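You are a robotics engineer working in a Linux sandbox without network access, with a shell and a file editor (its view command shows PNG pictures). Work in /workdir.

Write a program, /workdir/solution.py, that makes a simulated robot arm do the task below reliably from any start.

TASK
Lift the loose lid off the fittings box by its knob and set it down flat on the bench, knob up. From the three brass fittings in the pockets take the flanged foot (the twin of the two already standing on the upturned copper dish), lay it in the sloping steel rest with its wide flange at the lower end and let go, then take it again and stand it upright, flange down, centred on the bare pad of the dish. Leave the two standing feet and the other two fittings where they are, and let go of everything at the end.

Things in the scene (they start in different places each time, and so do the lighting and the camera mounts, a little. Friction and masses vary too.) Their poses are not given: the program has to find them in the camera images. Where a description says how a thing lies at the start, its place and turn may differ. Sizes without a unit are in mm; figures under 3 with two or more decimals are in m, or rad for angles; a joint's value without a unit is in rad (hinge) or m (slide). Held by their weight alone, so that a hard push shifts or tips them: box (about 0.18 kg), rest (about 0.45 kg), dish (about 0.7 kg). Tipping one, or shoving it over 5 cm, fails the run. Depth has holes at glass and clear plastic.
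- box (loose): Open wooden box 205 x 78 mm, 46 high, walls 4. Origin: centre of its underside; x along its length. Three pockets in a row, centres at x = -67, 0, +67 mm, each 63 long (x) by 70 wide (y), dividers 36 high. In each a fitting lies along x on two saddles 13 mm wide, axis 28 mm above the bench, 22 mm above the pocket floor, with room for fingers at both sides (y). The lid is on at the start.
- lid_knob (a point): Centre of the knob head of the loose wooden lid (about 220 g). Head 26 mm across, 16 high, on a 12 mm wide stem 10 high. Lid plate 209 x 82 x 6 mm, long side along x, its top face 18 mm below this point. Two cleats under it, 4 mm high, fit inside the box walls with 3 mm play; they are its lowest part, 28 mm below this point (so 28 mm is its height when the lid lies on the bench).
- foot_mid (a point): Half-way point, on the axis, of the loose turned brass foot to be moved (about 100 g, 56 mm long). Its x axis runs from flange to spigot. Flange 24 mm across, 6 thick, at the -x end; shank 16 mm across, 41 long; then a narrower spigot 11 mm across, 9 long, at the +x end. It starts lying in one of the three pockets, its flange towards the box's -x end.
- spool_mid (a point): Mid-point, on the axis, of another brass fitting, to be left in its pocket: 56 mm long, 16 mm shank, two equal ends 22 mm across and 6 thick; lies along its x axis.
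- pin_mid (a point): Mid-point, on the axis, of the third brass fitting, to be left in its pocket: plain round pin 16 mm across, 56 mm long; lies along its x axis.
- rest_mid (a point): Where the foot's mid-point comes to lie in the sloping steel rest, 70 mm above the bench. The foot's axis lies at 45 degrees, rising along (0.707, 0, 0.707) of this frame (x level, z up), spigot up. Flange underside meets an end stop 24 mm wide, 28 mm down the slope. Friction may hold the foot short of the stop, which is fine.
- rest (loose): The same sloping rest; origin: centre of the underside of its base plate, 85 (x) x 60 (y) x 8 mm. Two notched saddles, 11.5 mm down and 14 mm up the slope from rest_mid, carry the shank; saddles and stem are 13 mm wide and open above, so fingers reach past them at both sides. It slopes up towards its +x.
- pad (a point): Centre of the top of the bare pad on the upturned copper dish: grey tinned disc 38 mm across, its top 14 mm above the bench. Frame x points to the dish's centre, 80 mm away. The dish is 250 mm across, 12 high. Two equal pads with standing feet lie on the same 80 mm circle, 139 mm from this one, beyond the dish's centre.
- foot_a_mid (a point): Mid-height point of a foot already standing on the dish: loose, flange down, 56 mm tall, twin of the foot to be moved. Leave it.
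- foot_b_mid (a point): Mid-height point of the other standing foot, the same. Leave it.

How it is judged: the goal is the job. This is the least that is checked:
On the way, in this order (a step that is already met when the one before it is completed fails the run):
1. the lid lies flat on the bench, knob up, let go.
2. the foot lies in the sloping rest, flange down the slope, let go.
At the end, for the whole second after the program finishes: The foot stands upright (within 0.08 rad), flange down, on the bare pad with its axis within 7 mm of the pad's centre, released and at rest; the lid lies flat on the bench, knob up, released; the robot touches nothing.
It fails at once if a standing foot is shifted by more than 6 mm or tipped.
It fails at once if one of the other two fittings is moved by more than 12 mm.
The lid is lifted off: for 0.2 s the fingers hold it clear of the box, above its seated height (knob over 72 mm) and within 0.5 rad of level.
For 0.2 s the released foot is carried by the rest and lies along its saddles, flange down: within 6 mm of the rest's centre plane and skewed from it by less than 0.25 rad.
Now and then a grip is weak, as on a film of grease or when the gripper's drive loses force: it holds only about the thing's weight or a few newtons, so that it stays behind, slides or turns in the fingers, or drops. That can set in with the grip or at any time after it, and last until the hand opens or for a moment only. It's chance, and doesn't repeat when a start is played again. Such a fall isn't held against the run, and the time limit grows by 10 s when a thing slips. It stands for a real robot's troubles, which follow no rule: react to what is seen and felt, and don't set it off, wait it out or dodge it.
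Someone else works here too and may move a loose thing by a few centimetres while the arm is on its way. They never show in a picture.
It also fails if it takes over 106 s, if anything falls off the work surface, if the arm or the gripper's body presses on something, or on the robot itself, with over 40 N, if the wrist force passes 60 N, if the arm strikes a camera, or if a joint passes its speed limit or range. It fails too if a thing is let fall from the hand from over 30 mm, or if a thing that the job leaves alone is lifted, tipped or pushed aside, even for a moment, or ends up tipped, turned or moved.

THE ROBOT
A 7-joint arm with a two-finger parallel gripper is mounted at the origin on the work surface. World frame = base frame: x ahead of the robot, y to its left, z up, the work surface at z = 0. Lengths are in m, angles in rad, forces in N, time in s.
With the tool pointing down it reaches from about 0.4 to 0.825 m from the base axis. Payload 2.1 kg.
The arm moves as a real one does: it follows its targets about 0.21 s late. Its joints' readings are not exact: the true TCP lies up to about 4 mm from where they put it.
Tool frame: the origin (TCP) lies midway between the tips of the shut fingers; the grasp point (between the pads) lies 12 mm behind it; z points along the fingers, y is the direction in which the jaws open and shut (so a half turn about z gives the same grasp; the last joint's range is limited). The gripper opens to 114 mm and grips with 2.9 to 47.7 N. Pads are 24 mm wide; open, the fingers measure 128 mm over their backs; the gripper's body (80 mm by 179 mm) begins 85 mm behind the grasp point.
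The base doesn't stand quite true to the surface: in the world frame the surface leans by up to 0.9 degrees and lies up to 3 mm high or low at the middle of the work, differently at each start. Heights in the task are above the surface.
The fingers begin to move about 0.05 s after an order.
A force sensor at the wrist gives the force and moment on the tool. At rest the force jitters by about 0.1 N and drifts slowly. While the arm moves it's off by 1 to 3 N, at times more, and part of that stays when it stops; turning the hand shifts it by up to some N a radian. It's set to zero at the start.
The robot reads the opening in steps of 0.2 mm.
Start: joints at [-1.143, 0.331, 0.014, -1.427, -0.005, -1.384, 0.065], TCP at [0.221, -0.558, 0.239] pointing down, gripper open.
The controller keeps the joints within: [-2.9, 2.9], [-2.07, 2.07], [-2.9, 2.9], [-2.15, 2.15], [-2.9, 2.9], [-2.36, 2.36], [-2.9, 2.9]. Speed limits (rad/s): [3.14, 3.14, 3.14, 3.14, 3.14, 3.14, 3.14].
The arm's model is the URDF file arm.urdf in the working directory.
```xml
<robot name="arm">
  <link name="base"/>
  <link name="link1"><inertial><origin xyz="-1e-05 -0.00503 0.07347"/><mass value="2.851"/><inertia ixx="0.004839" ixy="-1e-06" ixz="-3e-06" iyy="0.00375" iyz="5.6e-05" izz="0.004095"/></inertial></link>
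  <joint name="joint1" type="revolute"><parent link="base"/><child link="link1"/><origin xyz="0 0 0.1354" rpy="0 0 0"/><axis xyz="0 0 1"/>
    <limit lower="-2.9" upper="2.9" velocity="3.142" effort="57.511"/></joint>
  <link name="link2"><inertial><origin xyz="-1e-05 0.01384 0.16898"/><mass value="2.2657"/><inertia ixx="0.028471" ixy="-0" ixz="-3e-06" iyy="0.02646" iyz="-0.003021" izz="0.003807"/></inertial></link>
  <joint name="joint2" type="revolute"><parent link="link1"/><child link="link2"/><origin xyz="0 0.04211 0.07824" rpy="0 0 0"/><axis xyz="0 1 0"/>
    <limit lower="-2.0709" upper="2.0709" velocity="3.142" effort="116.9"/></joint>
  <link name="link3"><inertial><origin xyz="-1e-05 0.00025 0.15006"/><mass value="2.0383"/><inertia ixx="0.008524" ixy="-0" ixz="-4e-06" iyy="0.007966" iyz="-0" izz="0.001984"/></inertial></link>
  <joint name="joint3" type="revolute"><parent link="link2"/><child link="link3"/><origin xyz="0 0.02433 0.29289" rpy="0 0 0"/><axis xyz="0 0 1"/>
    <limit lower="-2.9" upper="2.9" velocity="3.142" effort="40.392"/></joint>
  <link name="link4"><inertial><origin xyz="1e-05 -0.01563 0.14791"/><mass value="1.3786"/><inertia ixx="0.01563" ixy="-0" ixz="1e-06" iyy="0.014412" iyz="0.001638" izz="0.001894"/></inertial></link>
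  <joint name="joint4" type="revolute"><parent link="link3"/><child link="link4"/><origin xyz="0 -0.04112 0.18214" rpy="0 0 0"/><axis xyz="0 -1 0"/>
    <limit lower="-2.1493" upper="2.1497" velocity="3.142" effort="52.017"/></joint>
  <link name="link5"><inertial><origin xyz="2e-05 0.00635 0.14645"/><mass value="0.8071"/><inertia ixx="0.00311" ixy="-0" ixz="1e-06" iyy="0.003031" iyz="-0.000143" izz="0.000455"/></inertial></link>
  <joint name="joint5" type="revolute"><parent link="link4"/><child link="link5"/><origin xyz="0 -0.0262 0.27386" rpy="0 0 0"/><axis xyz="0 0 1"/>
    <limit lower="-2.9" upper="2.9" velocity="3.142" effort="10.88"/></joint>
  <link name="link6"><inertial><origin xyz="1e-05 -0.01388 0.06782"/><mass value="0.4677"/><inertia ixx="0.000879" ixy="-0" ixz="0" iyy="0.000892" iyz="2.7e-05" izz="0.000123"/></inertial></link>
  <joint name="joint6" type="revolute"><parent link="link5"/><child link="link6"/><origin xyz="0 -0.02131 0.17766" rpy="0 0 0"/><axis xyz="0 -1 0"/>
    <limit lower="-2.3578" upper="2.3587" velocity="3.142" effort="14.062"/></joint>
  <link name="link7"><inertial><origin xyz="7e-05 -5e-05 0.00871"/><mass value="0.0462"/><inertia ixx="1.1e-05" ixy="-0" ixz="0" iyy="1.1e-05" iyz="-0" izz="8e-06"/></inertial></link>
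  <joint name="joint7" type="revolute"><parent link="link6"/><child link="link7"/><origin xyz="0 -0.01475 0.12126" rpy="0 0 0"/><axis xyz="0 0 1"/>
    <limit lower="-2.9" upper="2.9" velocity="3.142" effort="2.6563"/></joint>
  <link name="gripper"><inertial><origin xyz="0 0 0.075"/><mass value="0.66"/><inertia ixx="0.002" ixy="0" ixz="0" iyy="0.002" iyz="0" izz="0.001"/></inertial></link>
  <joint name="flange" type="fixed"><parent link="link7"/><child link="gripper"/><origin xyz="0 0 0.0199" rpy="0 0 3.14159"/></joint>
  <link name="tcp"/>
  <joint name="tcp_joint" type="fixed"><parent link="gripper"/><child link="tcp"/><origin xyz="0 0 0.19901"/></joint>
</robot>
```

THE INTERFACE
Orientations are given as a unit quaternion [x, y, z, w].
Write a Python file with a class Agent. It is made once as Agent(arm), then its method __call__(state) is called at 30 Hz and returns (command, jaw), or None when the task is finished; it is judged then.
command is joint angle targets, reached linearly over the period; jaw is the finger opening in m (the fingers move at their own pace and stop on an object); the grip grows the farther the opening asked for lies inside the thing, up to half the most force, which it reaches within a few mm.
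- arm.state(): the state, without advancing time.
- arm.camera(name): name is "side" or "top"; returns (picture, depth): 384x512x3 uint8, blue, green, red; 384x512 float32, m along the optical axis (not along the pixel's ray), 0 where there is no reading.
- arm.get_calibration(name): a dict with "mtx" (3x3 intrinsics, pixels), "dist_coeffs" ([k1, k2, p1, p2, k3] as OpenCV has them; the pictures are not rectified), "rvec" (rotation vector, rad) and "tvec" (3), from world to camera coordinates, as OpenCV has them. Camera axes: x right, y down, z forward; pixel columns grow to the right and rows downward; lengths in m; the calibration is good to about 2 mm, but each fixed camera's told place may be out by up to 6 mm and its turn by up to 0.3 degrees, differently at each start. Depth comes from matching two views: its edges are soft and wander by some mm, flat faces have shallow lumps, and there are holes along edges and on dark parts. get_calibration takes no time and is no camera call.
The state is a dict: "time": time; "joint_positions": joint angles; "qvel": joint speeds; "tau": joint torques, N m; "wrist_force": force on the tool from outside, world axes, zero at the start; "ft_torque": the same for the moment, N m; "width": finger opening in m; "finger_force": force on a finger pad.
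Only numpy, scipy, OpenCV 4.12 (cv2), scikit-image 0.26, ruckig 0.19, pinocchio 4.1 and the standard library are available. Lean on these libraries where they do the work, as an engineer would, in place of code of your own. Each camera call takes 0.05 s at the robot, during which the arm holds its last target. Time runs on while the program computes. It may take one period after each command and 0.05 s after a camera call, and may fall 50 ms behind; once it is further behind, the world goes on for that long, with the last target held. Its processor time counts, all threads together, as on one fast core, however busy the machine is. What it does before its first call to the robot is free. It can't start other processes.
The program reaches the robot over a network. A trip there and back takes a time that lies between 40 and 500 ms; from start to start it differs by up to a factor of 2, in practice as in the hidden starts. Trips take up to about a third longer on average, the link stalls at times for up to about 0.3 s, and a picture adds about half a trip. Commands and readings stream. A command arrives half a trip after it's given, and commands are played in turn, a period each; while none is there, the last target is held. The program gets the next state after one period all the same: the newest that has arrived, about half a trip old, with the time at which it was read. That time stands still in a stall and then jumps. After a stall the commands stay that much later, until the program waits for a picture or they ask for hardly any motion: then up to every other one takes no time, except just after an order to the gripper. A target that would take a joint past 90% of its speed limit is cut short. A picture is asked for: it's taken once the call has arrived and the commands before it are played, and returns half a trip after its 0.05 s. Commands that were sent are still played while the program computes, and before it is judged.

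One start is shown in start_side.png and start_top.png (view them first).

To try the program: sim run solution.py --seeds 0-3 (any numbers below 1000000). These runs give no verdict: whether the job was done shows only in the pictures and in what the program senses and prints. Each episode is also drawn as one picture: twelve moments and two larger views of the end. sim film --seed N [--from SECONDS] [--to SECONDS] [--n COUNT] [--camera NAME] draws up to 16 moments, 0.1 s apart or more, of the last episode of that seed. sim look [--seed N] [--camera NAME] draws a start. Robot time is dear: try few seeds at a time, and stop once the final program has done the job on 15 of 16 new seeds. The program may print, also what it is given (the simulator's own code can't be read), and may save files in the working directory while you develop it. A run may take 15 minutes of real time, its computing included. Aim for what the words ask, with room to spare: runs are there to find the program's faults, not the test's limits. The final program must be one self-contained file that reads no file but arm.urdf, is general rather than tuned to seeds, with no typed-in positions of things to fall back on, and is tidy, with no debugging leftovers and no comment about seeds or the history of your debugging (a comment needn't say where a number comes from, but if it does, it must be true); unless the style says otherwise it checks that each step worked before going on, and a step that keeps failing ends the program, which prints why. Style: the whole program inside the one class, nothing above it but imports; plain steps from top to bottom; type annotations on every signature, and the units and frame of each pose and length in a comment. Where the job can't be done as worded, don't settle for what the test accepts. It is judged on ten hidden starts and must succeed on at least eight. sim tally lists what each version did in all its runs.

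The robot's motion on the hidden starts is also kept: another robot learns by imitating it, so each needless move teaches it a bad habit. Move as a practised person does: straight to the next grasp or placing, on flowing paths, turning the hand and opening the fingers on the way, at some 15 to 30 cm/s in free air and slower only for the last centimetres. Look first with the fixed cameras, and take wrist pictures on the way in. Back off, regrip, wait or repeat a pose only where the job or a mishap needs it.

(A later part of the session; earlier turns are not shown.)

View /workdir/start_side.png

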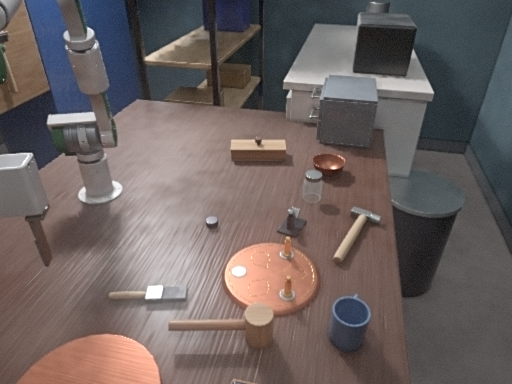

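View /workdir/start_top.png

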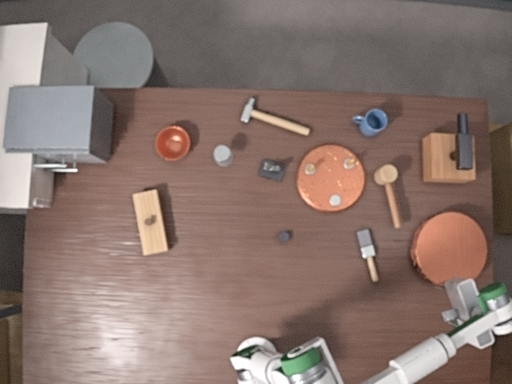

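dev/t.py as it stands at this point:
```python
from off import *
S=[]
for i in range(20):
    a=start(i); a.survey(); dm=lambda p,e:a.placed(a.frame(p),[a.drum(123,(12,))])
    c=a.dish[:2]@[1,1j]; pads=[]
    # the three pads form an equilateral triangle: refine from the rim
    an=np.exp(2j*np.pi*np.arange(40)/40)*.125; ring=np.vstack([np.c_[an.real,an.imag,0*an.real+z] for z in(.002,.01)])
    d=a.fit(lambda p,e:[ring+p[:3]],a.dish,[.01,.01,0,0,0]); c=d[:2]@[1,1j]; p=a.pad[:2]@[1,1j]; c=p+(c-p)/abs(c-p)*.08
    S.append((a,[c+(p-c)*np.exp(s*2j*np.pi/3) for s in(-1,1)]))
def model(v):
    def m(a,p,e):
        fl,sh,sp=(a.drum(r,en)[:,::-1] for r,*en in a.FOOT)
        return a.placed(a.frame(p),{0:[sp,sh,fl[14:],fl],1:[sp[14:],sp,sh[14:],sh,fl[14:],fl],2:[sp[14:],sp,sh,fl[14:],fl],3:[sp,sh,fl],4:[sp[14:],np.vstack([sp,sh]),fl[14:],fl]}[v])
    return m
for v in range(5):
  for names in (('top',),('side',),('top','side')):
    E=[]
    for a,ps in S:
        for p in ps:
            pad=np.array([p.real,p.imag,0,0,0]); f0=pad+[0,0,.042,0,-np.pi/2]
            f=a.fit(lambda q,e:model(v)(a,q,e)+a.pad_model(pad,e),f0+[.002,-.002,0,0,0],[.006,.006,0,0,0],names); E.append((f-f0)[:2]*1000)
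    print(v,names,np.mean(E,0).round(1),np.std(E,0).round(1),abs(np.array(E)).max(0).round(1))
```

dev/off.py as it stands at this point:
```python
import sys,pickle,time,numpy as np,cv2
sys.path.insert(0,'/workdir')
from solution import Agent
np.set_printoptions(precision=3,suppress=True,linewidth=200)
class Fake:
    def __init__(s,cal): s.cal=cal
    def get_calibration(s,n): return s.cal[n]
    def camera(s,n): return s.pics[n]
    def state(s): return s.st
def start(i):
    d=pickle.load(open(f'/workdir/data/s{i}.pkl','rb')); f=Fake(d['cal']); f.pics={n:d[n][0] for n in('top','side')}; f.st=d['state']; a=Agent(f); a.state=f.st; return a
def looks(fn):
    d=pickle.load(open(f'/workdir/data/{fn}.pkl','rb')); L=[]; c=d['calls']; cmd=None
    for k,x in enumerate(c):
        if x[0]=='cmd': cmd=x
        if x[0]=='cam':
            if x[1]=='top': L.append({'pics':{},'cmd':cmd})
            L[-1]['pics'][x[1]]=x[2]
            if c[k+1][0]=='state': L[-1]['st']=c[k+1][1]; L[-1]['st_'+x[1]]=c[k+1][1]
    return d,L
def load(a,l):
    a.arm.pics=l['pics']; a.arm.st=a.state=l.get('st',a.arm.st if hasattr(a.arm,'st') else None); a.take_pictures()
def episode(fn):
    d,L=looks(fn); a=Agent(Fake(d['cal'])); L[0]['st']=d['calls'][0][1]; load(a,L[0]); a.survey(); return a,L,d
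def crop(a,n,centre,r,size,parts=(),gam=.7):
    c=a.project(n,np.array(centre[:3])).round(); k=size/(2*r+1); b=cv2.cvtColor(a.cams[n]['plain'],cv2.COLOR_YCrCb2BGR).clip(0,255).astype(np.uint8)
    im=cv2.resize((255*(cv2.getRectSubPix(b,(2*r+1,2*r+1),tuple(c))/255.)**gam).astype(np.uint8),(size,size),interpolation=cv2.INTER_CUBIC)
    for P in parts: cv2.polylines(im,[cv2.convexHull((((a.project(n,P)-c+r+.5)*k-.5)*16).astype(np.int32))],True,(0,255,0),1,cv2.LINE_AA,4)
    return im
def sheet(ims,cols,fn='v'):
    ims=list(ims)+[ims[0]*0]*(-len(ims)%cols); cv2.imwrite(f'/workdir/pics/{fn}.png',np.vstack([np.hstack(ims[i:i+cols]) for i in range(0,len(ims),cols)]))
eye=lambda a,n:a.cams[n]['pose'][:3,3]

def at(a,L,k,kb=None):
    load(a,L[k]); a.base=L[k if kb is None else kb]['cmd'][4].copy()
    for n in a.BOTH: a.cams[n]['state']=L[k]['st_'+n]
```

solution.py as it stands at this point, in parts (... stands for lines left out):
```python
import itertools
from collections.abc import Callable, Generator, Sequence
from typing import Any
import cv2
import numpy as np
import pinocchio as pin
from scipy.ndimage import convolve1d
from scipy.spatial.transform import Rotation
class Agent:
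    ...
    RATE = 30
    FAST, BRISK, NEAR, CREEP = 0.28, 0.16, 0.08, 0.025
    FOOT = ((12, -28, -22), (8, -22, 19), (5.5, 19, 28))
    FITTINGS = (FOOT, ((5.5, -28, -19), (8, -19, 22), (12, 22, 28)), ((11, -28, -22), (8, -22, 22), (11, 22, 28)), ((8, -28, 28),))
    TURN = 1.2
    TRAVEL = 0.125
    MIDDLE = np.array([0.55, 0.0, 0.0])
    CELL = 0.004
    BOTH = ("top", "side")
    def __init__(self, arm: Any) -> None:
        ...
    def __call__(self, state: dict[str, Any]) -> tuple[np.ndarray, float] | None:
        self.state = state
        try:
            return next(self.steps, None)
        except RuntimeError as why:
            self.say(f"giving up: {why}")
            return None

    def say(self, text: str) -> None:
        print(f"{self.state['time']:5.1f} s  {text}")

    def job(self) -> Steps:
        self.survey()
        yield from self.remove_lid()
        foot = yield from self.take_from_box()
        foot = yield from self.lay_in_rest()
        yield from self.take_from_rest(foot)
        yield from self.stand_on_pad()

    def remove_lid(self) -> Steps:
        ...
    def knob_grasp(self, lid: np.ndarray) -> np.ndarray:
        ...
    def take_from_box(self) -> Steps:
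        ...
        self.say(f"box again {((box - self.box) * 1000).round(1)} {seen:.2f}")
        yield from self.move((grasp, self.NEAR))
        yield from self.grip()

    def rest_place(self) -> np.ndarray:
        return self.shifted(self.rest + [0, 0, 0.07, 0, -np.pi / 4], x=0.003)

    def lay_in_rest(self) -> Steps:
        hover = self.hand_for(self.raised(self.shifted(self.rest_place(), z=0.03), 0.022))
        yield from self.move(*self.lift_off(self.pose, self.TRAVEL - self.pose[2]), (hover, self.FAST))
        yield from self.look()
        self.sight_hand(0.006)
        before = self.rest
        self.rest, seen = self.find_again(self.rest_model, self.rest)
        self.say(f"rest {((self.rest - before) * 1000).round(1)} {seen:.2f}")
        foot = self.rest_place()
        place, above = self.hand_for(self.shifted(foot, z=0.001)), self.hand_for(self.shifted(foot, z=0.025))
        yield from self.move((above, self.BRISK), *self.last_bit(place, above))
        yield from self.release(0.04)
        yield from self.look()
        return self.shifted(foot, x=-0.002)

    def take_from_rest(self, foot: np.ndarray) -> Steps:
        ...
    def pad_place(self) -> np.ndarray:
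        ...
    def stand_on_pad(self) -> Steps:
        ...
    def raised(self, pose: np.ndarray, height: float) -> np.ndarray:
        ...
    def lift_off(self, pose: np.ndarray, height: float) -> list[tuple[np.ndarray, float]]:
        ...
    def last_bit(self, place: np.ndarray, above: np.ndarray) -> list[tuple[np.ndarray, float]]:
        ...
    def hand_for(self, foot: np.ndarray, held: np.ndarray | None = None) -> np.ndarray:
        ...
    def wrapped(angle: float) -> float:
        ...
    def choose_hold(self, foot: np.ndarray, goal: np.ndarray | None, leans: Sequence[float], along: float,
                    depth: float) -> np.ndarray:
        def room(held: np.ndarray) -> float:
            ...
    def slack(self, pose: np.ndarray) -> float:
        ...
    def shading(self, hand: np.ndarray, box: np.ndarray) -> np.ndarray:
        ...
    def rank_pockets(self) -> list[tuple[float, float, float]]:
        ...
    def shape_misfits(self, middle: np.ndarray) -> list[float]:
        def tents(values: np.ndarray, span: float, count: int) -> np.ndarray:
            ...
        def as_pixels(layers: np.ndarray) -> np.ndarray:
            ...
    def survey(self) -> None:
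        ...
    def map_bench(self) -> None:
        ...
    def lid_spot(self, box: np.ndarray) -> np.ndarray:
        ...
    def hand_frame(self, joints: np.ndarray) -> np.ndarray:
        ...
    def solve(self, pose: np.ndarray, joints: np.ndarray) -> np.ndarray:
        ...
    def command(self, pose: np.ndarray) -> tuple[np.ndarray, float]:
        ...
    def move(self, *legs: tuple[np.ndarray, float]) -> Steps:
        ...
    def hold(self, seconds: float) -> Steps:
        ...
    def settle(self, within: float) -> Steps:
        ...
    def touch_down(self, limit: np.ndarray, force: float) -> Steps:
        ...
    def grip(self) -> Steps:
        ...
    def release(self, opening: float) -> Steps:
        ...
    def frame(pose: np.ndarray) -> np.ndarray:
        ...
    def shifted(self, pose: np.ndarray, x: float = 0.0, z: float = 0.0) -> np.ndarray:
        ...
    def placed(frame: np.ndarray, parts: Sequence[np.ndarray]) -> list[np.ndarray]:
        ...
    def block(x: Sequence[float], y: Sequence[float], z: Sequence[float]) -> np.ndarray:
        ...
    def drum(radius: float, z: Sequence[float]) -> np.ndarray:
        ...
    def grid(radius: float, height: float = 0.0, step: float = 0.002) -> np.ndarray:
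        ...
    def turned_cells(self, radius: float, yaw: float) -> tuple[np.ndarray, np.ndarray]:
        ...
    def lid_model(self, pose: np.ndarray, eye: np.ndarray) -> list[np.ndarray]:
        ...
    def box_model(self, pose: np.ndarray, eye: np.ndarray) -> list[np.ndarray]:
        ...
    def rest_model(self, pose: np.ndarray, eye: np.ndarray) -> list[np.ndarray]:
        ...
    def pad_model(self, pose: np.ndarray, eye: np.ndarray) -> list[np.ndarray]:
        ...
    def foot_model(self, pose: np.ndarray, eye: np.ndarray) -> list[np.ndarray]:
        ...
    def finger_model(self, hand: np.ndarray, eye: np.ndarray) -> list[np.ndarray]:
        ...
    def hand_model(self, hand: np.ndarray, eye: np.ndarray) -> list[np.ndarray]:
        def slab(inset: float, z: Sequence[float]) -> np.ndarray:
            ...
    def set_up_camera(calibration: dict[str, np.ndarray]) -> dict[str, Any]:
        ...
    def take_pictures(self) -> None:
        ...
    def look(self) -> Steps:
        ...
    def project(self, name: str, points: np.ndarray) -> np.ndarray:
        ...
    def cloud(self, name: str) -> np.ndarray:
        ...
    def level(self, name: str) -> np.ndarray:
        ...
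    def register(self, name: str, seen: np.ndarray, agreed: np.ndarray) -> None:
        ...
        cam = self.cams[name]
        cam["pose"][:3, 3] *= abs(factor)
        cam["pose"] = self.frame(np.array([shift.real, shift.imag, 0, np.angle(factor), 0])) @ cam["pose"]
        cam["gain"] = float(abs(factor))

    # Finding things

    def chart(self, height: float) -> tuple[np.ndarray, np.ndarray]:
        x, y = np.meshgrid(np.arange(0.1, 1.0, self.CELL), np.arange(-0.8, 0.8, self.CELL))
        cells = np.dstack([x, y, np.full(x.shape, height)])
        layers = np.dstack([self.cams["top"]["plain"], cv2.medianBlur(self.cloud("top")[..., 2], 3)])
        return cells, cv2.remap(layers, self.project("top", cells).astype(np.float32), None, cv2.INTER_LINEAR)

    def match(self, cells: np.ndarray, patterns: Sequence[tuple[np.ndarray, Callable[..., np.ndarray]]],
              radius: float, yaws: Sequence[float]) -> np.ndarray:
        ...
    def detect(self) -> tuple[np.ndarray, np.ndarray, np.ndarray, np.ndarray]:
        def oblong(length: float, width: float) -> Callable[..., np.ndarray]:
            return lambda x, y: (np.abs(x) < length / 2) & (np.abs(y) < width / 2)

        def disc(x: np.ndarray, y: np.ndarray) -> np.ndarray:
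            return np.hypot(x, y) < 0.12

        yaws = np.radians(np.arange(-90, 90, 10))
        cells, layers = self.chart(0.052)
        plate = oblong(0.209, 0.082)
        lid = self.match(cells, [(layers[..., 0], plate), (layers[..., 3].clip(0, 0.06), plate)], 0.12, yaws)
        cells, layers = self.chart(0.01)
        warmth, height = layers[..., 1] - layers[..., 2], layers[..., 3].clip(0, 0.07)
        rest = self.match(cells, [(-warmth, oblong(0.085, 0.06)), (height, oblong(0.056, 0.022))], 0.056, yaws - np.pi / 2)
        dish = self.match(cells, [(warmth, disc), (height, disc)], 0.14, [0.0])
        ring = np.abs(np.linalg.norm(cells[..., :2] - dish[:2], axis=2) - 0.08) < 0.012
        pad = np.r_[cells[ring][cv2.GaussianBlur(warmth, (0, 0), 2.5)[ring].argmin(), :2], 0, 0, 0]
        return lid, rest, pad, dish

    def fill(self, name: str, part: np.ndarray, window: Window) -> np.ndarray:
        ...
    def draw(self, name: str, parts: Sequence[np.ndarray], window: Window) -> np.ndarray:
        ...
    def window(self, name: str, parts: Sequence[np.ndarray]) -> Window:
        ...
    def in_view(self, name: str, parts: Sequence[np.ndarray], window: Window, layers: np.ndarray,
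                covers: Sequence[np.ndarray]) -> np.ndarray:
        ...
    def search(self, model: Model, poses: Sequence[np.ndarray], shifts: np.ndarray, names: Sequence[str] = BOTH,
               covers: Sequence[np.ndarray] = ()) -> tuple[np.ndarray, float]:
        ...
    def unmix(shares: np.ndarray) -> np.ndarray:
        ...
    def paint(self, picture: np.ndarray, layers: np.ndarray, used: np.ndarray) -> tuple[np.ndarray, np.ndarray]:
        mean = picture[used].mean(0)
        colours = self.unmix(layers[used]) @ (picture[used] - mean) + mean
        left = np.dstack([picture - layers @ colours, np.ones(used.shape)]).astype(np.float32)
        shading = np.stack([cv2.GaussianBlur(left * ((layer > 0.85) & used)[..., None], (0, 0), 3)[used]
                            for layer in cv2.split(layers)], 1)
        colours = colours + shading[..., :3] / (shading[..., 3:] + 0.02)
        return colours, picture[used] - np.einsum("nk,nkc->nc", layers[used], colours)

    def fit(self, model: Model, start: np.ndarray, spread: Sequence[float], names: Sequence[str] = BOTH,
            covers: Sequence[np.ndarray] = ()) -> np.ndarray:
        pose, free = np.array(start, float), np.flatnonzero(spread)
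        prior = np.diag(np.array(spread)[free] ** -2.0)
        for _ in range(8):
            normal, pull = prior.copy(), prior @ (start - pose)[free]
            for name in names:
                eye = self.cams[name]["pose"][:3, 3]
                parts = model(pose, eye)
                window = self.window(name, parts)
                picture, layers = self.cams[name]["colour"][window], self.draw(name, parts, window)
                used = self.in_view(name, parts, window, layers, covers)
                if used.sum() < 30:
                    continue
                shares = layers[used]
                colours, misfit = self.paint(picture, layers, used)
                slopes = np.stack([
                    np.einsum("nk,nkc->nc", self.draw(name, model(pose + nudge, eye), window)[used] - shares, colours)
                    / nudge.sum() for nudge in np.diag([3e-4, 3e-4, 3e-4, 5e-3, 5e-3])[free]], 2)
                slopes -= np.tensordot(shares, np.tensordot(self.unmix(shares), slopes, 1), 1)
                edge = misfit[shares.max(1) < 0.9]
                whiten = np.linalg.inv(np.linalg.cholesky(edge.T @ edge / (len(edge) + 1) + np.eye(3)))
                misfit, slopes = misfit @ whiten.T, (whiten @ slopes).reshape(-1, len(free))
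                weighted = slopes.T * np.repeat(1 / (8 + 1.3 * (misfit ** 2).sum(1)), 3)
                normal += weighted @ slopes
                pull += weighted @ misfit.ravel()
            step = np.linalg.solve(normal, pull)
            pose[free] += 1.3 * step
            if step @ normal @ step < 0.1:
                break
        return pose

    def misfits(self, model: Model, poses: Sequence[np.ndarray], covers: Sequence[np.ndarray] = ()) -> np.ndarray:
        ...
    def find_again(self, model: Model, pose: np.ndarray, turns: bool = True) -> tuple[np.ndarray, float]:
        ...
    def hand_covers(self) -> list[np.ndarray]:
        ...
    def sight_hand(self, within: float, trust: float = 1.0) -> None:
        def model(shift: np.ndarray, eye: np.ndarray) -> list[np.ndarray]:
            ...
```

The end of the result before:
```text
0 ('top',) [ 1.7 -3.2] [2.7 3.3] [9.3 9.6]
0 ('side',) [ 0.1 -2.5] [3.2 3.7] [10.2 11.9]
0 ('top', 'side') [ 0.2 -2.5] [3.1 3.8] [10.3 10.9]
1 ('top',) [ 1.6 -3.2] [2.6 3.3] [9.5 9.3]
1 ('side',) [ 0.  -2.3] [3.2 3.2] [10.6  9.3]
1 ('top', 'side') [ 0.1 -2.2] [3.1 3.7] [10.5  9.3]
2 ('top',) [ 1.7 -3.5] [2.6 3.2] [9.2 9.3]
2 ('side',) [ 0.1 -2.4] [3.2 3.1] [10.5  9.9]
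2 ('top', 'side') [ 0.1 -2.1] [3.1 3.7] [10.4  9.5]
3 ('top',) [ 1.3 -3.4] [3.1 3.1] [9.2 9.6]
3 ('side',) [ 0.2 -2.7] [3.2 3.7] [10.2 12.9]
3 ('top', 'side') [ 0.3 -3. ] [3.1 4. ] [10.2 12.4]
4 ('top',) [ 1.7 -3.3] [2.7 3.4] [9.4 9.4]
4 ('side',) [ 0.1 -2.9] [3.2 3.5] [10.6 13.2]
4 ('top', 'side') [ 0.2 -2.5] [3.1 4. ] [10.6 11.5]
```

```bash
cd /workdir; export OMP_NUM_THREADS=1; python - <<'E'
t=open('dev/t.py').read()
t=t.replace("for v in range(5):\n","""up=np.array([0,0,.042,0,-np.pi/2]); S2=[]
for a,ps in S:
    o=[]
    for p in ps:
        pad=np.array([p.real,p.imag,0,0,0]); both=lambda q,e:model(2)(a,q+up,e)+a.pad_model(q,e)
        pad,_=a.search(both,[pad],a.grid(.012,0,.001)); pad=a.fit(both,pad,[.01,.01,0,0,0]); f=pad+up
        pad=a.fit(lambda q,e:model(2)(a,f,e)+a.pad_model(q,e),pad,[.01,.01,0,0,0]); o.append(pad[0]+1j*pad[1])
    S2.append((a,o))
S=S2; print(np.std([[abs(o[0]-o[1]),abs(o[0]-a.pad[:2]@[1,1j]),abs(o[1]-a.pad[:2]@[1,1j])] for a,o in S],0)*1000,np.mean([[abs(o[0]-o[1]),abs(o[0]-a.pad[:2]@[1,1j]),abs(o[1]-a.pad[:2]@[1,1j])] for a,o in S],0)*1000)
for v in range(5):
""")
open('dev/t.py','w').write(t)
E
python dev/t.py
```

```text
[0.578 0.876 0.602] [138.79  138.8   138.005]
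0 ('top',) [ 1.4 -2.9] [1.  1.1] [3.4 5.7]
0 ('side',) [-0.6 -0.2] [0.9 1.2] [2.4 2.6]
0 ('top', 'side') [-0.5 -1. ] [0.9 1. ] [2.1 3.5]
1 ('top',) [ 1.5 -3. ] [1.1 1.3] [3.6 5.9]
1 ('side',) [-0.6 -0.8] [0.8 0.9] [2.5 2.7]
1 ('top', 'side') [-0.5 -1. ] [0.9 0.8] [2.2 3.3]
2 ('top',) [ 1.5 -3. ] [0.9 1.2] [3.5 5.7]
2 ('side',) [-0.5 -0.9] [0.8 0.9] [2.5 2.6]
2 ('top', 'side') [-0.4 -1.2] [0.9 0.8] [2.1 3.5]
3 ('top',) [ 1.4 -2.8] [0.9 1. ] [3.3 4.8]
3 ('side',) [-0.5 -0.9] [1.  1.6] [2.9 5.4]
3 ('top', 'side') [-0.3 -1.5] [1.  1.1] [2.5 4.2]
4 ('top',) [ 1.5 -3. ] [1.  1.1] [3.5 5.7]
4 ('side',) [-0.5 -1.1] [0.8 0.8] [2.3 2.7]
4 ('top', 'side') [-0.4 -1.3] [0.9 0.8] [2.1 3.6]
```

```bash
cd /workdir; export OMP_NUM_THREADS=1; cat > dev/t.py <<'E'
from off import *
from scipy.optimize import minimize
S=[]
for i in range(20):
    a=start(i); a.survey(); S.append(a)
def parts(a,p):
    dx,h,lo,th,x0,x1=p
    sl=a.frame(np.array([dx/1000,0,.07,0,-np.pi/4])); B=a.block
    s1,s2,spine,cap,face,stop=a.placed(sl,[B((11.5,16.5),(-6.5,6.5),(-18,-5)),B((-14,-9),(-6.5,6.5),(-18,-5)),B((-28,17),(-6.5,6.5),(lo,lo+6)),B((-28-th,-28),(-12,12),(h,)),B((-28,),(-12,12),(lo,h)),B((-28-th,-28),(-12,12),(lo,h))])
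    return a.placed(a.frame(a.rest),[s1,s2,B((x1,),(-6.5,6.5),(8,55)),B((x0,x1),(-6.5,6.5),(8,50)),cap,spine,stop,B((-42.5,42.5),(-30,30),(8,)),B((-42.5,42.5),(-30,30),(0,8))])
W={}
for a in S:
    for n in a.BOTH:
        P=[np.vstack(a.rest_model(a.rest,0))]; w=a.window(n,P); W[a,n]=(w,a.in_view(n,P,w,a.draw(n,P,w),()))
def cost(p):
    o=[]
    for a in S:
        for n in a.BOTH:
            w,u=W[a,n]; m=a.paint(a.cams[n]['colour'][w],a.draw(n,parts(a,p),w),u)[1]; o.append(np.linalg.slogdet(m.T@m/len(m)+np.eye(3))[1])
    return np.mean(o)
for dx in(-6,-4,-2,0,2,4):
    r=minimize(lambda q:cost([dx,*q]),[10,-22,4,2,23],method='Nelder-Mead',options=dict(maxfev=90,initial_simplex=np.vstack([np.zeros(5),np.eye(5)*2])+[10,-22,4,2,23])); print(dx,r.x.round(1),round(r.fun,3))
E
python dev/t.py
```

```text
-6 [  1.5 -21.5   1.4  -1.3  22.8] 5.094
-4 [  2.8 -20.8   2.1   0.4  23. ] 5.013
-2 [  4.  -21.1   3.6   2.6  23.4] 4.963
0 [  5.4 -21.2   3.9   1.3  23. ] 4.948
2 [  6.8 -19.    5.5   0.4  23.5] 5.002
4 [  8.3 -17.4   7.4   0.1  23.6] 5.044
```

```bash
cd /workdir; cp solution.py dev/v1.py; cat > solution.py <<'E'
import itertools
from collections.abc import Callable, Generator, Sequence
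from typing import Any

import cv2
import numpy as np
import pinocchio as pin
from scipy.ndimage import convolve1d
from scipy.spatial.transform import Rotation


class Agent:
    """Lid off the box, foot from the box to the sloping rest, foot from the rest to the bare pad.

    Units and frames, unless a comment says otherwise: lengths in m, angles in rad, forces in N.
    The bench frame is the base frame levelled so that the bench is z = 0 as the cameras see it.
    A pose is [x, y, z, yaw, pitch] in the bench frame: a turn about z, then about the new y.
    The hand's frame has its origin at the TCP, y along the jaws and z from the tips to the wrist.
    The foot's frame has its origin at its mid-point and x from flange to spigot.
    Box, lid, rest, dish and pad poses lie at z = 0; a lid that is off its seat has z = its rise.
    """

    Steps = Generator[tuple[np.ndarray, float], None, Any]  # yields one (joints, jaw) per period
    Leg = tuple[np.ndarray, float]  # hand pose to head for, and speed in m/s
    Model = Callable[[np.ndarray, np.ndarray], list[np.ndarray]]  # pose, eye -> convex parts, nearest first
    Window = tuple[slice, slice]  # rows and columns of a picture

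    RATE = 30  # commands per second
    FAST, BRISK, NEAR, CREEP = 0.28, 0.16, 0.08, 0.025  # hand speeds, m/s
    TURN = 1.5  # the hand's turning speed, rad/s
    TRAVEL = 0.125  # TCP height above the bench that clears the things on it, m
    FIRM, BUMP = 12.0, 7.0  # least finger force of a sound grip; jump in wrist force that means contact, N
    EMPTY = 0.008  # opening below which the fingers hold nothing, m
    CELL = 0.004  # side of a cell of the bench charts, m
    BOTH = ("top", "side")
    POCKETS = (-0.067, 0.0, 0.067)  # pocket centres along the box's x, m
    # Turned shapes as (radius, start, end) along their own x, mm: foot, foot reversed, spool, pin.
    FOOT = ((12, -28, -22), (8, -22, 19), (5.5, 19, 28))
    FITTINGS = (FOOT, ((5.5, -28, -19), (8, -19, 22), (12, 22, 28)),
                ((11, -28, -22), (8, -22, 22), (11, 22, 28)), ((8, -28, 28),))

    def __init__(self, arm: Any) -> None:
        cv2.setNumThreads(1)
        self.arm = arm
        self.robot = pin.buildModelFromUrdf("arm.urdf")
        self.robot_data = self.robot.createData()
        self.tcp = self.robot.getFrameId("tcp")
        self.cams = {name: self.set_up_camera(arm.get_calibration(name)) for name in self.BOTH}
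        self.base = np.eye(4)  # the robot's base in the bench frame, corrected by each sighting of the hand
        self.held = np.zeros(5)  # pose of the gripped foot in the hand's frame
        self.holding = False
        self.steps = self.job()

    def __call__(self, state: dict[str, Any]) -> tuple[np.ndarray, float] | None:
        self.state = state
        try:
            return next(self.steps, None)
        except RuntimeError as why:
            self.say(f"giving up: {why}")
            return None

    def say(self, text: str) -> None:
        print(f"{self.state['time']:5.1f} s  {text}")

    # ------------------------------------------------------------------ the job

    def job(self) -> Steps:
        """Each round moves the foot one station on from wherever it was last seen."""
        self.survey()
        yield from self.remove_lid()
        foot = yield from self.choose_fitting()
        rested = False
        for _ in range(7):
            if (yield from self.pick(foot)):
                if rested and not self.is_lying(foot):
                    yield from self.stand_on_pad(foot)
                else:
                    yield from self.lay_in_rest(foot)
            foot = yield from self.find_foot()
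            if self.is_in_rest(foot):
                rested = True
                self.say("the foot lies in the rest")
            elif rested and not self.is_lying(foot):
                miss = np.linalg.norm(foot[:2] - self.pad[:2])
                self.say(f"the foot stands {miss * 1000:.1f} mm from the pad's centre")
                if miss < 0.005:
                    return
        raise RuntimeError("the foot keeps ending up in the wrong place")

    def survey(self) -> None:
        """Find the bench and the things on it, and bring the two cameras to agree on them."""
        self.take_pictures()
        levellings = [pin.SE3(self.level(name)) for name in self.BOTH]
        self.base = pin.SE3.Interpolate(*levellings, 0.5).homogeneous
        lid, rest, pad, self.dish = self.detect()
        things = [(self.lid_model, [lid], 0.2), (self.rest_model, [rest, rest + [0, 0, 0, np.pi, 0]], 0.2),
                  (self.pad_model, [pad], 0.0)]
        seen = np.zeros((2, 3, 5))  # poses by camera and thing
        for index, (model, guesses, turn) in enumerate(things):
            pose, score = self.search(model, guesses, self.grid(0.016))
            for camera, name in enumerate(self.BOTH):
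                pose, score = self.search(model, [pose], self.grid(0.024), [name])
                pose = seen[camera, index] = self.fit(model, pose, [0.02, 0.02, 0, turn, 0], [name])
                if score < 0.3:
                    raise RuntimeError(f"the {name} camera doesn't show the {('lid', 'rest', 'pad')[index]}")
        agreed = seen.mean(0)
        for camera, name in enumerate(self.BOTH):
            self.register(name, seen[camera], agreed)
        self.lid, self.rest, self.pad = (self.fit(model, pose, [0.02, 0.02, 0, turn, 0])
                                         for (model, _, turn), pose in zip(things, agreed))
        self.box = self.lid
        self.map_bench()
        self.joints = self.state["joint_positions"].copy()
        hand = self.hand_frame(self.joints)
        self.pose = np.r_[hand[:3, 3], np.arctan2(hand[1, 0], hand[0, 0]), 0.0]  # the hand's commanded pose
        self.stride = np.zeros(5)  # its change over the last period

    def remove_lid(self) -> Steps:
        """Carry the lid by its knob to a free place beside the box."""
        self.jaw = 0.055
        yield from self.move((self.raised(self.knob_grasp(self.lid), 0.055), self.FAST))
        yield from self.look()
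        self.sight_hand(0.012, 1.0)
        self.box = self.lid = yield from self.confirm("lid", self.lid_model, self.lid)
        spot, lift = self.lid_spot(), 0.04
        for _ in range(4):
            grasp, down = self.knob_grasp(self.lid), self.knob_grasp(spot)
            if (yield from self.reach(grasp)) and (yield from self.grip(0.026)):
                over = np.r_[down[:2], 0.05 + lift, down[3:]]
                gap = yield from self.carry(*self.lift_off(0.058 + lift), (over, self.FAST),
                                            (self.raised(down, 0.025), self.FAST),
                                            (self.raised(down, 0.006), self.NEAR), (down, self.CREEP))
                yield from self.release(0.045)
                if gap is not None and gap < 0.005:
                    self.lid = spot
                    self.say("the lid lies on the bench")
                    return
            yield from self.stand_clear(self.pose, 1)
            self.lid, tilt = self.spot_lid()
            if self.lid[2] < -0.036 and tilt < 0.08:
                self.say("the lid has come to lie flat on the bench")
                return
            self.jaw, lift = 0.055, 0.045 + 0.1 * tilt
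        raise RuntimeError("the lid won't come to lie on the bench")

    def choose_fitting(self) -> Steps:
        """Return the foot's pose in the box, with the hand over it; feel for the flange if the picture is unclear."""
        if self.pose[2] < 0.05 and self.shading(self.pose[:3]):
            yield from self.stand_clear(self.box, 1)
        elif self.pose[2] < 0.05:
            yield from self.look()
            self.sight_hand(0.005, 0.5)
        self.box = yield from self.confirm("box", self.box_model, self.box, 0.0)
        guesses = self.rank_pockets()
        sure = guesses[1][0] - guesses[0][0] > 0.45
        for _, self.pocket, self.way in guesses:
            self.jaw = 0.036
            hover = self.raised(self.plan_grasp(self.in_pocket()), 0.05)
            yield from self.move(*self.rise(0.08, hover), (hover, self.FAST))
            yield from self.look()
            self.box = yield from self.confirm("box", self.box_model, self.box)
            if sure or (yield from self.feel_flange(self.in_pocket(), 0.014)):
                self.say(f"the foot is in the pocket at {self.pocket * 1000:+.0f} mm ({'seen' if sure else 'felt'})")
                return self.in_pocket()
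        raise RuntimeError("no fitting has the foot's flange")

    def feel_flange(self, foot: np.ndarray, back: float) -> Steps:
        """Shut the fingers to just under the flange's width, `back` m from the mid-point; True if it stops them."""
        self.plan_grasp(foot)
        self.jaw = 0.036
        if not (yield from self.reach(self.hand_for(self.shifted(foot, x=-back)))):
            return False
        self.jaw = 0.022
        yield from self.wait_for_fingers(0.0225, 0.2)
        found = self.state["width"] > 0.0227
        yield from self.release(0.036)
        return found

    def pick(self, foot: np.ndarray) -> Steps:
        """Grip the foot by its shank; True if the fingers have it."""
        self.jaw = 0.036 if self.is_lying(foot) else 0.04
        return (yield from self.reach(self.plan_grasp(foot))) and (yield from self.grip(0.016))

    def lay_in_rest(self, foot: np.ndarray) -> Steps:
        """Carry the foot from pose `foot` into the saddles, let go and look."""
        hover = self.hand_for(self.raised(self.off_slope(0.03), 0.022))
        if (yield from self.carry(*self.lift_off(self.TRAVEL), (hover, self.FAST))) is None:
            return
        yield from self.look()
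        self.sight_hand(0.006, 0.85)
        self.rest = yield from self.confirm("rest", self.rest_model, self.rest)
        up_slope = 0.0025  # m from the foot's place against the end stop
        for tries_left in (2, 1, 0):
            above, close, place = (self.hand_for(self.off_slope(way, up_slope)) for way in (0.028, 0.008, 0.0005))
            gap = yield from self.carry((above, self.BRISK), (close, self.NEAR), (place, self.CREEP))
            if gap is None:
                return
            if gap < 0.0055 or not tries_left:
                break
            self.say(f"the foot met the rest {gap * 1000:.0f} mm early")
            up_slope += 0.005 if gap > 0.012 else -0.004  # the flange is on the end stop, or on the lower saddle
            yield from self.move((above, self.NEAR), (hover, self.BRISK))
            yield from self.look()
            self.rest = yield from self.confirm("rest", self.rest_model, self.rest)
        yield from self.release(0.04)
        yield from self.look()
        self.sight_hand(0.004, 0.5)

    def stand_on_pad(self, foot: np.ndarray) -> Steps:
        """Carry the foot from pose `foot` to the pad, stand it there, withdraw and look."""
        hover = self.hand_for(self.upright(self.pad[:2], 0.014 + 0.05, self.held))
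        legs = self.lift_off(hover[2])
        if self.is_in_rest(foot):
            out = [self.pose + self.off_slope(way) - self.off_slope(0) for way in (0.003, 0.02)]
            legs = [(out[0], self.CREEP), (out[1], self.NEAR), (np.r_[out[1][:2], self.TRAVEL, out[1][3:]], self.FAST)]
        if np.linalg.norm(hover[:2] - self.pose[:2]) > 0.05:
            legs.append((np.r_[0.25 * self.pose[:2] + 0.75 * hover[:2], self.TRAVEL, hover[3:]], self.FAST))
        if (yield from self.carry(*legs, (hover, self.FAST))) is None:
            return
        yield from self.look()
        self.sight_hand(0.006, 0.85)
        before = self.pad
        self.pad = yield from self.confirm("pad", self.pad_model, self.pad)
        self.dish = self.dish + self.pad - before
        place = self.hand_for(self.upright(self.pad[:2], 0.014, self.held))
        if (yield from self.carry((self.raised(place, 0.025), self.BRISK), (self.raised(place, 0.007), self.NEAR),
                                  (self.raised(place, -0.0005), self.CREEP))) is None:
            return
        yield from self.release(0.045)
        back = -np.copysign(0.035, -self.pose[4])  # m along the hand's x, away from the foot
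        yield from self.move((self.shifted(self.pose, z=0.015), self.NEAR),
                             (self.shifted(self.pose, back, 0.1), self.FAST))
        yield from self.look()

    def find_foot(self) -> Steps:
        """Return the foot's pose: from the last look if that shows it in place, else after standing clear."""
        here = self.measured()
        foot = self.spot_foot(here, 0.15) if self.fresh else None
        if foot is not None and not self.is_lying(foot):
            return foot
        self.say("looking for the foot")
        for side in (1, -1):
            yield from self.stand_clear(here, side)
            self.rest = self.find_again(self.rest_model, self.rest)[0]
            self.box = self.find_again(self.box_model, self.box)[0]
            foot = self.spot_foot(here, 0.3)
            if foot is None:
                continue
            if not self.is_lying(foot) or np.allclose(foot, self.in_pocket()):
                return foot
            for guess in self.lying_poses(foot):
                if (yield from self.feel_flange(guess, 0.02)):
                    return guess
        raise RuntimeError("the foot is nowhere to be seen or can't be reached")

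    # ------------------------------------------------------------------ places and grasps

    def knob_grasp(self, lid: np.ndarray) -> np.ndarray:
        """Hand pose on the knob, jaws along the lid, which shows the hand's broad face to the side camera."""
        return lid + [0, 0, 0.058, -np.pi / 2, 0]

    def in_pocket(self) -> np.ndarray:
        """Pose of the foot on the saddles of its pocket."""
        return self.shifted(self.box, self.pocket, 0.028) + [0, 0, 0, self.way, 0]

    def off_slope(self, way: float, up_slope: float = 0.0) -> np.ndarray:
        """Pose of the foot `way` m out of the rest, on a line that clears both end stop and saddles."""
        return self.shifted(self.rest + [0, 0, 0.07, 0, -np.pi / 4], up_slope + 0.26 * way, 0.97 * way)

    def upright(self, place: np.ndarray, floor: float, held: np.ndarray) -> np.ndarray:
        """Pose of a foot standing at `place` (x, y) on height `floor`, turned so that the hand can hold it so."""
        toward = self.cams["side"]["pose"][:2, 3] - place
        poses = [np.r_[place, floor + 0.028, np.arctan2(toward[1], toward[0]) + turn, -np.pi / 2]
                 for turn in (-0.25, -0.6, -0.95, -1.3, 0.1)]
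        lowered = [self.hand_for(np.r_[place, 0.042, pose[3:]], held) for pose in poses]
        return poses[np.argmax([min(self.slack(hand), 0.15) for hand in lowered])]

    @staticmethod
    def is_lying(foot: np.ndarray) -> bool:
        return abs(foot[4]) < 0.4

    @staticmethod
    def is_in_rest(foot: np.ndarray) -> bool:
        return -1.2 < foot[4] < -0.4

    def plan_grasp(self, foot: np.ndarray) -> np.ndarray:
        """Choose how far the hand leans along the foot so that the arm has room; return the hand's pose."""
        if self.is_lying(foot):
            leans, along, depth, poses = (0.17, 0.3, 0.44, 0.0), -0.002, 0.006, [foot, self.off_slope(0)]
            if foot[2] < 0.024:
                leans, depth = (0.0, 0.17, 0.3, 0.44), 0.005
        else:
            leans, along, depth, poses = (1.13, 0.96, 0.79, 1.3), 0.0, 0.012, [foot]
        holds = [self.shifted(np.array([0, 0, depth, 0, pitch]), x=-along)
                 for lean in leans for pitch in (-lean, np.pi + lean)]
        scores = []
        for held in holds:
            hands = [self.hand_for(pose, held) for pose in poses]
            room = min(0.12, *(self.slack(self.raised(hand, up)) for hand in hands for up in (0, 0.05)))
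            long_turn = abs(hands[0][3] - self.pose[3]) + abs(hands[-1][3] - hands[0][3]) / 2 > 3.0
            scores.append(room - 0.1 * long_turn)
        self.held = holds[np.argmax(scores)]
        return self.hand_for(foot)

    def hand_for(self, foot: np.ndarray, held: np.ndarray | None = None) -> np.ndarray:
        """Hand pose that brings the foot, at pose `held` in the hand's frame, to pose `foot`."""
        held = self.held if held is None else held
        yaw, pitch = (foot[3], foot[4]) if held[4] < np.pi / 2 else (foot[3] + np.pi, np.pi - foot[4])
        azimuth = np.arctan2(foot[1], foot[0])
        hand = np.r_[foot[:3], azimuth + (yaw - azimuth + np.pi) % (2 * np.pi) - np.pi, pitch - held[4]]
        return self.shifted(hand, -held[0], -held[2])

    def slack(self, pose: np.ndarray) -> float:
        """How far, in rad, the joints stay from their limits and from a straight elbow or wrist at a hand pose."""
        azimuth = np.arctan2(pose[1], pose[0])
        joints = np.array([azimuth, 0.5, 0, -1.4, 0, -1.2, azimuth - pose[3]])
        for _ in range(3):
            joints = self.solve(pose, joints)
        miss = np.linalg.norm(self.hand_frame(joints)[:3, 3] - pose[:3])
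        return min(*(self.robot.upperPositionLimit - np.abs(joints)), -0.35 - joints[3], -0.3 - joints[5]) - 10 * miss

    def shading(self, hand: np.ndarray) -> np.ndarray:
        """How many parts of the arm hide the pockets from the top camera, for low TCP positions (..., 3)."""
        eye, count = self.cams["top"]["pose"][:3, 3], 0
        # Hand, wrist and forearm: share of the way from the base, height and radius of the shade in m.
        for share, height, radius in ((1.0, 0.17, 0.08), (1.0, 0.36, 0.12), (0.8, 0.45, 0.12), (0.6, 0.55, 0.12)):
            part = hand * [share, share, 0] + [0, 0, height]
            shade = self.seen_from(self.box, eye + (part - eye) * (eye[2] - 0.03) / (eye[2] - height))
            count = count + (np.hypot((np.abs(shade[..., 0]) - 0.09).clip(0), shade[..., 1]) < radius)
        return count

    def lid_spot(self) -> np.ndarray:
        """Pose for the lid on free bench near the box, if possible where the arm leaves the pockets in view."""
        speck = np.ones((2, 2))
        taken = cv2.morphologyEx((self.heights > 0.009).astype(np.float32), cv2.MORPH_OPEN, speck)
        taken[self.within(self.box, self.cells, 0.105, 0.042)] = 1
        for thing, radius in ((self.rest, 0.09), (self.dish, 0.16)):
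            taken[np.linalg.norm(self.cells - thing[:3], axis=2) < radius] = 1
        tall = cv2.morphologyEx((self.heights > 0.1).astype(np.uint8), cv2.MORPH_OPEN, speck)
        reach = np.linalg.norm(self.cells, axis=2)
        usable = (cv2.distanceTransform(1 - tall, cv2.DIST_L2, 3) * self.CELL > 0.13) & (reach > 0.43) & (reach < 0.77)
        cost = np.linalg.norm(self.cells - self.box[:3], axis=2) + 0.15 * self.shading(self.cells)
        best, spot = np.inf, None
        for turn in (0.0, -0.3, 0.3, -0.6, 0.6):
            footprint = self.oblong(0.26, 0.134, self.box[3] + turn, 0.16)
            costs = np.where(usable & (cv2.filter2D(taken, -1, footprint) < 0.5), cost + 0.1 * abs(turn), np.inf)
            if costs.min() < best:
                best = costs.min()
                spot = np.r_[self.cells.reshape(-1, 3)[costs.argmin(), :2], -0.042, self.box[3] + turn, 0]
        if spot is None:
            raise RuntimeError("there is no free place on the bench for the lid")
        return spot

    # ------------------------------------------------------------------ moving and gripping

    def reach(self, grasp: np.ndarray) -> Steps:
        """Bring the open fingers to a hand pose, from above unless they are there already; True on arrival."""
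        aside, legs = np.linalg.norm(grasp[:2] - self.pose[:2]), []
        if aside > 0.06 or abs(grasp[3] - self.pose[3]) > 0.5:
            over = np.r_[grasp[:2], max(self.TRAVEL - 0.015, grasp[2] + 0.04), grasp[3:]]
            legs = [*self.rise(over[2], over), (over, self.FAST)]
        if legs or self.pose[2] > grasp[2] + 0.04:
            legs.append((self.raised(grasp, 0.03), self.BRISK))
        yield from self.move(*legs, (grasp, self.NEAR))
        return (yield from self.settle(grasp, 0.003)) < 0.005

    def rise(self, height: float, goal: np.ndarray) -> list[Leg]:
        """A leg straight up to TCP height `height` that starts the turn towards `goal`, if the hand is low."""
        if self.pose[2] > height - 0.015:
            return []
        turn = 0.2 * (goal - self.pose)[3:] * (not self.within(self.box, self.pose[:3], 0.11, 0.045))
        return [(np.r_[self.pose[:2], height, self.pose[3:] + turn], self.FAST)]

    def lift_off(self, height: float) -> list[Leg]:
        """Legs that start gently and lift straight up to TCP height `height`."""
        return [(self.raised(self.pose, 0.003), self.CREEP), (self.raised(self.pose, 0.018), self.NEAR),
                (np.r_[self.pose[:2], height, self.pose[3:]], self.FAST)]

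    def grip(self, size: float) -> Steps:
        """Shut the fingers; True if they stop on something `size` m across."""
        self.jaw = 0.0
        yield from self.wait_for_fingers(self.EMPTY, 0.0)
        self.holding = abs(self.state["width"] - size) < 0.0025
        if not self.holding:
            self.say(f"the fingers shut to {self.state['width'] * 1000:.1f} mm, not {size * 1000:.0f} mm")
            yield from self.release(size + 0.022)
        return self.holding

    def wait_for_fingers(self, shut: float, dwell: float) -> Steps:
        """Wait until the opening is under `shut` m, or the fingers have pressed for `dwell` s (longer if weakly)."""
        pressed = 0.0
        for _ in range(2 * self.RATE):
            yield self.command(self.pose)
            force = self.state["finger_force"]
            pressed += (force > 2.0) / self.RATE
            if self.state["width"] < shut or pressed > dwell + (0.0 if force > self.FIRM else 0.3):
                return

    def release(self, opening: float) -> Steps:
        """Open the fingers to `opening` m and wait until they are well on their way."""
        self.holding, self.jaw = False, opening
        for _ in range(2 * self.RATE):
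            yield self.command(self.pose)
            if self.state["width"] > opening - 0.01:
                return

    def carry(self, *legs: Leg) -> Steps:
        """Move with a thing in the fingers. Return how far short (m) contact stopped it, or None if it was lost."""
        start, size, goal, speed = self.pose, self.state["width"], *legs[-1]
        lifting = legs[0][1] == self.CREEP
        trouble = yield from self.move(*legs, lifting=lifting)
        for tries_left in (2, 1, 0):
            if trouble != "weak":
                break
            self.say("the grip is weak: putting it back to grip again")
            back = [(pose, self.NEAR) for pose, _ in legs[1::-1] if pose[2] < self.pose[2]]
            trouble = yield from self.move(*back, (start, self.CREEP))
            if trouble == "lost":
                break
            yield from self.settle(start, 0.002)
            yield from self.release(size + 0.02)
            if not (yield from self.grip(size)):
                return None
            trouble = yield from self.move(*legs, lifting=tries_left > 0)
        if trouble == "bump" and np.linalg.norm(self.pose[:3] - goal[:3]) > 0.006:
            trouble = yield from self.move((goal, self.CREEP))
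        gap = (yield from self.settle(goal, 0.002)) if speed == self.CREEP and trouble != "lost" else 0.0
        if self.state["width"] < self.EMPTY:
            self.say("it slipped out of the fingers")
            self.holding = False
            return None
        return gap

    def move(self, *legs: Leg, lifting: bool = False) -> Steps:
        """Run through the legs with rounded corners. Stop early and return why on "lost", "weak" or "bump"."""
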